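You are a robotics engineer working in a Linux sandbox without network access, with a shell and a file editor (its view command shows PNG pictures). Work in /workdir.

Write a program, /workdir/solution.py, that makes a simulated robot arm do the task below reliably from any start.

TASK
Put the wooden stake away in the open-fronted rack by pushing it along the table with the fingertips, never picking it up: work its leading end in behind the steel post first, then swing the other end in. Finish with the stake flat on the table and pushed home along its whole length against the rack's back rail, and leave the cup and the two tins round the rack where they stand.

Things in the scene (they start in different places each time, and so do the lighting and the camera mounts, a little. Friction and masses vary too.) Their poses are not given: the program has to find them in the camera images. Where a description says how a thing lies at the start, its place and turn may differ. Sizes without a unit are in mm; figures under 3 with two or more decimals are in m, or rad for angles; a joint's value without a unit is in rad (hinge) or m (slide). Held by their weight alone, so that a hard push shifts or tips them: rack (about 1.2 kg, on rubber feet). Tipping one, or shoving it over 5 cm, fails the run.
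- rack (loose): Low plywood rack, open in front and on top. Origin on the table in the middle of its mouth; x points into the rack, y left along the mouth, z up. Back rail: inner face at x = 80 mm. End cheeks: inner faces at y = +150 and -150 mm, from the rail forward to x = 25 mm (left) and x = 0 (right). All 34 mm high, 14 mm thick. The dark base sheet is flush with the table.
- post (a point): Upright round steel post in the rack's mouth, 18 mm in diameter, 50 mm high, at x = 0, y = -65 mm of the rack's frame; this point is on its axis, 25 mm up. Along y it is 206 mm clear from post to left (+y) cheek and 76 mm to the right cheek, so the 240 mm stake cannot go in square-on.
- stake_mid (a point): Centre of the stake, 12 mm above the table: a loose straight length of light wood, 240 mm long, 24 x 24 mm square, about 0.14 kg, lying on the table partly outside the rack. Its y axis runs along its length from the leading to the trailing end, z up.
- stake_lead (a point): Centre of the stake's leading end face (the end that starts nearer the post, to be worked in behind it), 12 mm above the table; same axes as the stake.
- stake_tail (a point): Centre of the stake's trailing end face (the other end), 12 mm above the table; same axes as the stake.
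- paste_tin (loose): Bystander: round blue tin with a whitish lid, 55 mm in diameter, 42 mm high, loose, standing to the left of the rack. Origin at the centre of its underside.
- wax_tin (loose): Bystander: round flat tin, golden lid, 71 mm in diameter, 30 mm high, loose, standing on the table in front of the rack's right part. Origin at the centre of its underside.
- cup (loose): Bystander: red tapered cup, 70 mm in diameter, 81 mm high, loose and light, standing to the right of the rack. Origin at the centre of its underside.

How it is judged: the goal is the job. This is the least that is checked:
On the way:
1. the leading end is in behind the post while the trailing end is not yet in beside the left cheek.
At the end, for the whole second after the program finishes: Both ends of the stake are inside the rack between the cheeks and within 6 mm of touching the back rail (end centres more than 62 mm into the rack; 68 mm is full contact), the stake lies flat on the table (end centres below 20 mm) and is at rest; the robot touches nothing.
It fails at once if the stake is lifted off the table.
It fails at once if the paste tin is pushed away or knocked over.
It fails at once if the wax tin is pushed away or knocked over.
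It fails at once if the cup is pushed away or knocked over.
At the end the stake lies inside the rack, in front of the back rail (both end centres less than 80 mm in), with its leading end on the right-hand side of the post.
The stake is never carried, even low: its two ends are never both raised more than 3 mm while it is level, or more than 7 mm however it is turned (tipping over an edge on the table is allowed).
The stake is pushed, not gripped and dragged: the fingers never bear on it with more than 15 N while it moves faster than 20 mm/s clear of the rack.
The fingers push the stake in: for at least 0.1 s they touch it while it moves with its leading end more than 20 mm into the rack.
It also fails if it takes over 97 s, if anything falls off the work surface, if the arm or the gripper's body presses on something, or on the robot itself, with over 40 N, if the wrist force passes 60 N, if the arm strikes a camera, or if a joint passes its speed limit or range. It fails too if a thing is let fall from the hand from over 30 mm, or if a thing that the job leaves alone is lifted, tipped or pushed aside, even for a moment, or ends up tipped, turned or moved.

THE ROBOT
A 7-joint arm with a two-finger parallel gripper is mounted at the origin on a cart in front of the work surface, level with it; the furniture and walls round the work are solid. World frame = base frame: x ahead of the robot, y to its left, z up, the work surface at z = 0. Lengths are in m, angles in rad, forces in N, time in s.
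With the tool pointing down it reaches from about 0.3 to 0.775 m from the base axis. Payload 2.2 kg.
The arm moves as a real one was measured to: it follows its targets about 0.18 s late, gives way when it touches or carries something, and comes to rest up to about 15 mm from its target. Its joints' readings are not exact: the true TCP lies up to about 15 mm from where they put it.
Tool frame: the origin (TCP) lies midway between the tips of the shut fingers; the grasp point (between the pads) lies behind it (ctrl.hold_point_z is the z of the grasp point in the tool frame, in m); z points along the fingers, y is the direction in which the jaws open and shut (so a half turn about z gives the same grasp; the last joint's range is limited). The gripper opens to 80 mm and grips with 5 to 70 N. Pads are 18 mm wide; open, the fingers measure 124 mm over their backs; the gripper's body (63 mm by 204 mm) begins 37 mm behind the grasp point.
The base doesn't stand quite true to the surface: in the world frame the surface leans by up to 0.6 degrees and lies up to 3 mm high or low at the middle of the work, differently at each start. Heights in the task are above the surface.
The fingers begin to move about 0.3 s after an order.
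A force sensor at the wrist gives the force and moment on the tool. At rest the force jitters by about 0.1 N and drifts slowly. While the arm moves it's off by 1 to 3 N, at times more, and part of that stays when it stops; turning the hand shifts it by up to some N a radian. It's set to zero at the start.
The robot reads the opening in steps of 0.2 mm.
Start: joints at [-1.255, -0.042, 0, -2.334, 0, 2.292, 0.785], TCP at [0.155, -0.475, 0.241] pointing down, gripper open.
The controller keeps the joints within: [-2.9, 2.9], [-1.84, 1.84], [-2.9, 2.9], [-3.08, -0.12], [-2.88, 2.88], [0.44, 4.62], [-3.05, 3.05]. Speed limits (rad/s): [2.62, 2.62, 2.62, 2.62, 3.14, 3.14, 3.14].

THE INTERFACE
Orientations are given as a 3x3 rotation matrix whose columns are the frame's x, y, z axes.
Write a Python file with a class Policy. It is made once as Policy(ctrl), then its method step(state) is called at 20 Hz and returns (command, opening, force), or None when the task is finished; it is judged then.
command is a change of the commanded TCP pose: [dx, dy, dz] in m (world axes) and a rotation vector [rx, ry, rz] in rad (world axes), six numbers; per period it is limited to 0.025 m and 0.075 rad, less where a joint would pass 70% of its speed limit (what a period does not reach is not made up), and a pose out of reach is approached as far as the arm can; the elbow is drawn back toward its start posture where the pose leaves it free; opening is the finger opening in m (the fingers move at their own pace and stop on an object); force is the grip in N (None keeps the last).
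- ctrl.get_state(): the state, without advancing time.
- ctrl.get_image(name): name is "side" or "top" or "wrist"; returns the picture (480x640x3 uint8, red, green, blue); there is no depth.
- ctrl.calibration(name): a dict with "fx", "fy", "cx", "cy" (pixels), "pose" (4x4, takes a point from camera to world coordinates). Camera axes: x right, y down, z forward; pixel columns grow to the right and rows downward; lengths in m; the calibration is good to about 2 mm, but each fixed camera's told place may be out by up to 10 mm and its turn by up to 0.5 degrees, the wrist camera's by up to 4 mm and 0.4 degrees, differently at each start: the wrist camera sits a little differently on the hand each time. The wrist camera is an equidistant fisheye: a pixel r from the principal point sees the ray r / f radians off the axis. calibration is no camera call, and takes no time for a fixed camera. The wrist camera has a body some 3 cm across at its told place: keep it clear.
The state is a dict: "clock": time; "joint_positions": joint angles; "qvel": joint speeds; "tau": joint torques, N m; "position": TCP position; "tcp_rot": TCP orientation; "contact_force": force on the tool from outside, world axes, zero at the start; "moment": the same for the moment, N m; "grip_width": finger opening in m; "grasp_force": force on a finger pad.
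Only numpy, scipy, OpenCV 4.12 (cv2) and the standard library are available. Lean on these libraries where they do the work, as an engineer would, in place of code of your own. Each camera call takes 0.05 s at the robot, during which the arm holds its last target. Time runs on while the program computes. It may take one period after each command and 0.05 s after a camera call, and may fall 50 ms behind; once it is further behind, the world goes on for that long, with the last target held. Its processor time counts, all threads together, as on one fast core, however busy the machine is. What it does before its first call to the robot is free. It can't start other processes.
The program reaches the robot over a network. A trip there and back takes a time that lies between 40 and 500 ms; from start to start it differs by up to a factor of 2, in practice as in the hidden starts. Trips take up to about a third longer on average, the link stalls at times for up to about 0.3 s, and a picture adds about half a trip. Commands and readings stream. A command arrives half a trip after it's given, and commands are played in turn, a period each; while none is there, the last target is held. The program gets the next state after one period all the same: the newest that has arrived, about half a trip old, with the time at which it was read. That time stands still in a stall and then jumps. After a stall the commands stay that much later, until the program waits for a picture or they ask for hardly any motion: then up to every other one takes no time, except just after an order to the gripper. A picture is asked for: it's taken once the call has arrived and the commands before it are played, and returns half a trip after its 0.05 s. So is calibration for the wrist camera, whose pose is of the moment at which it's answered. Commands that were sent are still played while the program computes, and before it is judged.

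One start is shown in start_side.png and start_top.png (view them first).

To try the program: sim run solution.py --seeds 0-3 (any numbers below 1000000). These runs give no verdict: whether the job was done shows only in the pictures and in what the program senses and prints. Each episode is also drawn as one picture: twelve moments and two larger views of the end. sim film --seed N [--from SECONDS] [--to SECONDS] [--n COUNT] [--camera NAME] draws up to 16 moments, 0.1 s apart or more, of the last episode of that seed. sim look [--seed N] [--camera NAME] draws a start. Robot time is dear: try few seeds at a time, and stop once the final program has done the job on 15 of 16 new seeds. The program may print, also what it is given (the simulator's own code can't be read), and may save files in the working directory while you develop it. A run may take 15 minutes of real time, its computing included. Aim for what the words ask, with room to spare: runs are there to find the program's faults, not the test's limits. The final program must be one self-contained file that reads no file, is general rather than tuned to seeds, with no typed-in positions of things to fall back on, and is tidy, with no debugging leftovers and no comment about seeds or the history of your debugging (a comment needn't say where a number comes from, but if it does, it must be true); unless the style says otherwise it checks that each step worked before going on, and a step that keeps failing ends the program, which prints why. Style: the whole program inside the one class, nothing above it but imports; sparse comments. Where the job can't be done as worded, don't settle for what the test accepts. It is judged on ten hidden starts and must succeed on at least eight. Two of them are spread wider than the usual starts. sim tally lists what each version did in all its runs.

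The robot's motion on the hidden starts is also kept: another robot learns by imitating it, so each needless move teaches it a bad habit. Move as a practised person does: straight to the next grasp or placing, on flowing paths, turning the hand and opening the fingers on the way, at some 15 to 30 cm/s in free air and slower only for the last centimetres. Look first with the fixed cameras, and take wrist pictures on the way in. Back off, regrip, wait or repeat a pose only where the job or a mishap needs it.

View /workdir/start_side.png

View /workdir/start_top.png

```bash
cd /workdir; ls -la; sim --help; sim run --help; sim look --help; sim film --help; nproc; python3 -V
```

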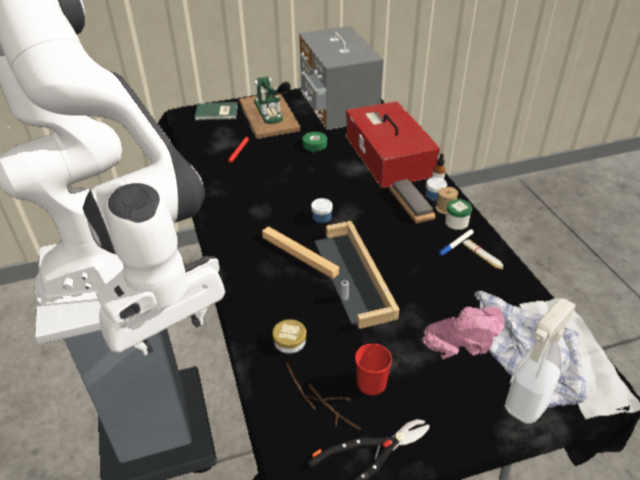

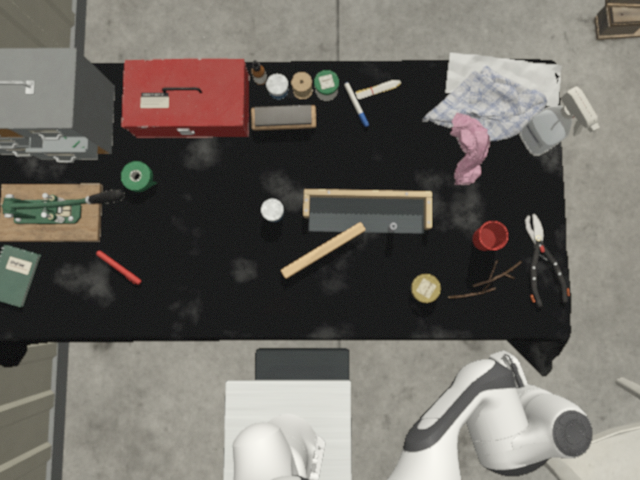

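```text
total 824
drwxr-xr-x  3 agent agent   4096 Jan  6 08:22 .
drwxr-xr-x 23 root  root    4096 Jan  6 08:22 ..
drwxr-xr-x  2 agent agent   4096 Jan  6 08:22 pics
-rw-r--r--  1 agent agent 408509 Jan  1  1970 start_side.png
-rw-r--r--  1 agent agent 420581 Jan  1  1970 start_top.png
usage: sim [-h] {run,look,film,tally} ...

positional arguments:
  {run,look,film,tally}

options:
  -h, --help            show this help message and exit
usage: sim run [-h] [--seeds SEEDS] [--film] program

positional arguments:
  program

options:
  -h, --help     show this help message and exit
  --seeds SEEDS
  --film
usage: sim look [-h] [--seed SEED] [--camera CAMERA]

options:
  -h, --help       show this help message and exit
  --seed SEED
  --camera CAMERA
usage: sim film [-h] [--seed SEED] [--from START] [--to STOP] [--n N]
                [--camera CAMERA]

options:
  -h, --help       show this help message and exit
  --seed SEED
  --from START
  --to STOP
  --n N
  --camera CAMERA
4
Python 3.13.15
```

```bash
cd /workdir; mkdir -p data; cat > cap.py <<'E'
import numpy as np, cv2, pickle, time, os
class Policy:
    def __init__(s, ctrl):
        s.c=ctrl
        d={}
        for n in ('top','side','wrist'):
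            t=ctrl.get_state()['clock']
            d[n]=ctrl.get_image(n); d[n+'_cal']=ctrl.calibration(n)
            print(n,t,ctrl.get_state()['clock'],d[n+'_cal'])
        d['state']=ctrl.get_state(); print(d['state'], ctrl.hold_point_z, [a for a in dir(ctrl) if a[0]!='_'])
        k=len([f for f in os.listdir('data') if f.startswith('s')])
        pickle.dump(d,open('data/s%d.pkl'%k,'wb'))
    def step(s,st): return None
E
time sim run cap.py --seeds 0-1; for i in 2 3 4 5; do sim look --seed $i --camera top; done; ls pics data; sim tally
```

```text
seed 0: ran (2.0 s)
  peaks (forces smoothed over 0.04 s; joint_speed as a share of its limit): {'wrist_N': 0.09, 'joint_speed': 0.0}
  printed:
    top 0.0 0.1417 {'fx': 519.4466439087533, 'fy': 519.4466439087533, 'cx': 325.14292228502916, 'cy': 241.1456023359099, 'pose': array([[-1.79116650e-04, -9.94914381e-01,  1.00724095e-01,
             3.90927249e-01],
           [-9.99991677e-01,  5.88748316e-04,  4.03715723e-03,
            -8.67034669e-02],
           [-4.07592693e-03, -1.00722533e-01, -9.94906206e-01,
             1.36166025e+00],
           [ 0.00000000e+00,  0.00000000e+00,  0.00000000e+00,
             1.00000000e+00]])}
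    side 0.1417 0.375 {'fx': 593.1300704401023, 'fy': 593.1300704401023, 'cx': 312.4025742525466, 'cy': 241.77413171249535, 'pose': array([[ 0.95465893, -0.21109711,  0.20991506,  0.19398325],
           [-0.29676164, -0.61880845,  0.7273298 , -1.16523406],
           [-0.02364001, -0.75664663, -0.65339654,  1.0023517 ],
           [ 0.        ,  0.        ,  0.        ,  1.        ]])}
    wrist 0.375 0.6417 {'fx': 371.64829954431775, 'fy': 371.64829954431775, 'cx': 315.7916985238519, 'cy': 245.5691082546309, 'pose': array([[-9.50824294e-01, -2.92411715e-01, -1.02120282e-01,
             2.00838633e-01],
           [-3.09730316e-01,  8.98233158e-01,  3.11840224e-01,
            -5.34986507e-01],
           [ 5.42088761e-04,  3.28135008e-01, -9.44630681e-01,
             3.32780124e-01],
           [ 0.00000000e+00,  0.00000000e+00,  0.00000000e+00,
             1.00000000e+00]])}
    {'clock': 0.6417, 'joint_positions': array([-1.25507902e+00, -4.29322342e-02,  9.63102699e-05, -2.33364727e+00,
            5.39816789e-07,  2.29237746e+00,  7.85399516e-01]), 'qvel': array([ 0.00140993,  0.00163936, -0.00185725,  0.00219208, -0.00192119,
           -0.00073977,  0.00016884]), 'tau': array([ -0.04658706, -26.50308071,  -0.07487837,  20.52253523,
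             0.47314982,   2.21587683,   0.14168693]), 'position': array([ 0.15539837, -0.47558961,  0.24204439]), 'tcp_rot': array([[ 3.10586721e-01, -9.50544910e-01,  5.12789030e-04],
           [-9.50543595e-01, -3.10587144e-01, -1.58136778e-03],
           [ 1.66242678e-03,  3.72350686e-06, -9.99998618e-01]]), 'contact_force': array([-0.13100595, -0.05129952, -0.0106226 ]), 'moment': array([-0.00413927,  0.00147392,  0.00172199]), 'grasp_force': 0.0, 'grip_width': 0.08047800000000001} -0.0088 ['PlanningError', 'calibration', 'get_image', 'get_state', 'hold_point_z']
seed 1: ran (1.94 s)
  peaks (forces smoothed over 0.04 s; joint_speed as a share of its limit): {'wrist_N': 0.09, 'joint_speed': 0.0}
  printed:
    top 0.0 0.1333 {'fx': 519.4466439087533, 'fy': 519.4466439087533, 'cx': 325.14292228502916, 'cy': 241.1456023359099, 'pose': array([[-0.0190949 , -0.99747025,  0.06847258,  0.39671173],
           [-0.99981255,  0.01883078, -0.00450076, -0.08756528],
           [ 0.00319998, -0.06854569, -0.99764285,  1.35208652],
           [ 0.        ,  0.        ,  0.        ,  1.        ]])}
    side 0.1333 0.325 {'fx': 593.1300704401023, 'fy': 593.1300704401023, 'cx': 312.4025742525466, 'cy': 241.77413171249535, 'pose': array([[ 0.95955482, -0.20399548,  0.19401131,  0.22004302],
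           [-0.28098004, -0.65123673,  0.70494038, -1.15449769],
           [-0.01745736, -0.73094225, -0.682216  ,  1.03212694],
           [ 0.        ,  0.        ,  0.        ,  1.        ]])}
    wrist 0.325 0.6 {'fx': 371.64829954431775, 'fy': 371.64829954431775, 'cx': 315.7916985238519, 'cy': 245.5691082546309, 'pose': array([[-9.50831053e-01, -2.92392120e-01, -1.02113455e-01,
             2.00833078e-01],
           [-3.09709566e-01,  8.98239565e-01,  3.11842379e-01,
            -5.34988986e-01],
           [ 5.42090921e-04,  3.28134931e-01, -9.44630707e-01,
             3.32782614e-01],
           [ 0.00000000e+00,  0.00000000e+00,  0.00000000e+00,
             1.00000000e+00]])}
    {'clock': 0.6, 'joint_positions': array([-1.25509843e+00, -4.29372350e-02,  1.00527874e-04, -2.33364898e+00,
           -1.94285393e-06,  2.29237194e+00,  7.85401052e-01]), 'qvel': array([-0.00159897,  0.00028127,  0.00065558,  0.00245035,  0.00052711,
            0.0005277 ,  0.00030327]), 'tau': array([  0.21452846, -26.57702029,   0.18854842,  20.48694621,
             0.46928105,   2.20961276,   0.14100117]), 'position': array([ 0.15539043, -0.47559067,  0.24204566]), 'tcp_rot': array([[ 3.10572380e-01, -9.50549597e-01,  5.10126801e-04],
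           [-9.50548284e-01, -3.10572799e-01, -1.57988698e-03],
           [ 1.66019245e-03,  5.76910459e-06, -9.99998622e-01]]), 'contact_force': array([-0.03698083, -0.01327053, -0.03629183]), 'moment': array([ 0.00575747, -0.00053134, -0.00044134]), 'grasp_force': 0.0, 'grip_width': 0.08047800000000001} -0.0088 ['PlanningError', 'calibration', 'get_image', 'get_state', 'hold_point_z']
2 run
picture: /workdir/pics/look_1.png
picture: /workdir/pics/look_2.png
picture: /workdir/pics/look_3.png
picture: /workdir/pics/look_4.png
data:
s0.pkl
s1.pkl

pics:
look_1.png
look_2.png
look_3.png
look_4.png
version 1, cap.py: 2 runs, on seeds 0-1; peak wrist force 0 N, highest fall 0 mm, largest shift of a thing to be left alone 0 mm
The program as it stands hasn't run.

real	0m4.808s
user	0m0.013s
sys	0m0.016s
```

```bash
cd /workdir; for i in 6 7 8 9 10 11 12 13; do sim look --seed $i --camera top; done; python3 -c "
import cv2,numpy as np,pickle
ims=[cv2.imread('pics/look_%d.png'%i) for i in range(1,13)]
print(ims[0].shape)
ims=[cv2.resize(i[120:360,220:540],None,fx=1.5,fy=1.5,interpolation=cv2.INTER_CUBIC) for i in ims]
cv2.imwrite('m.png',np.vstack([np.hstack(ims[k:k+4]) for k in (0,4,8)]))
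d=pickle.load(open('data/s0.pkl','rb'))
cv2.imwrite('w.png',np.hstack([d['wrist'],d['side']])[:,:,::-1])
"
```

View /workdir/m.png

View /workdir/w.png

```text
picture: /workdir/pics/look_5.png
picture: /workdir/pics/look_6.png
picture: /workdir/pics/look_7.png
picture: /workdir/pics/look_8.png
picture: /workdir/pics/look_9.png
picture: /workdir/pics/look_10.png
picture: /workdir/pics/look_11.png
picture: /workdir/pics/look_12.png
(480, 640, 3)
```

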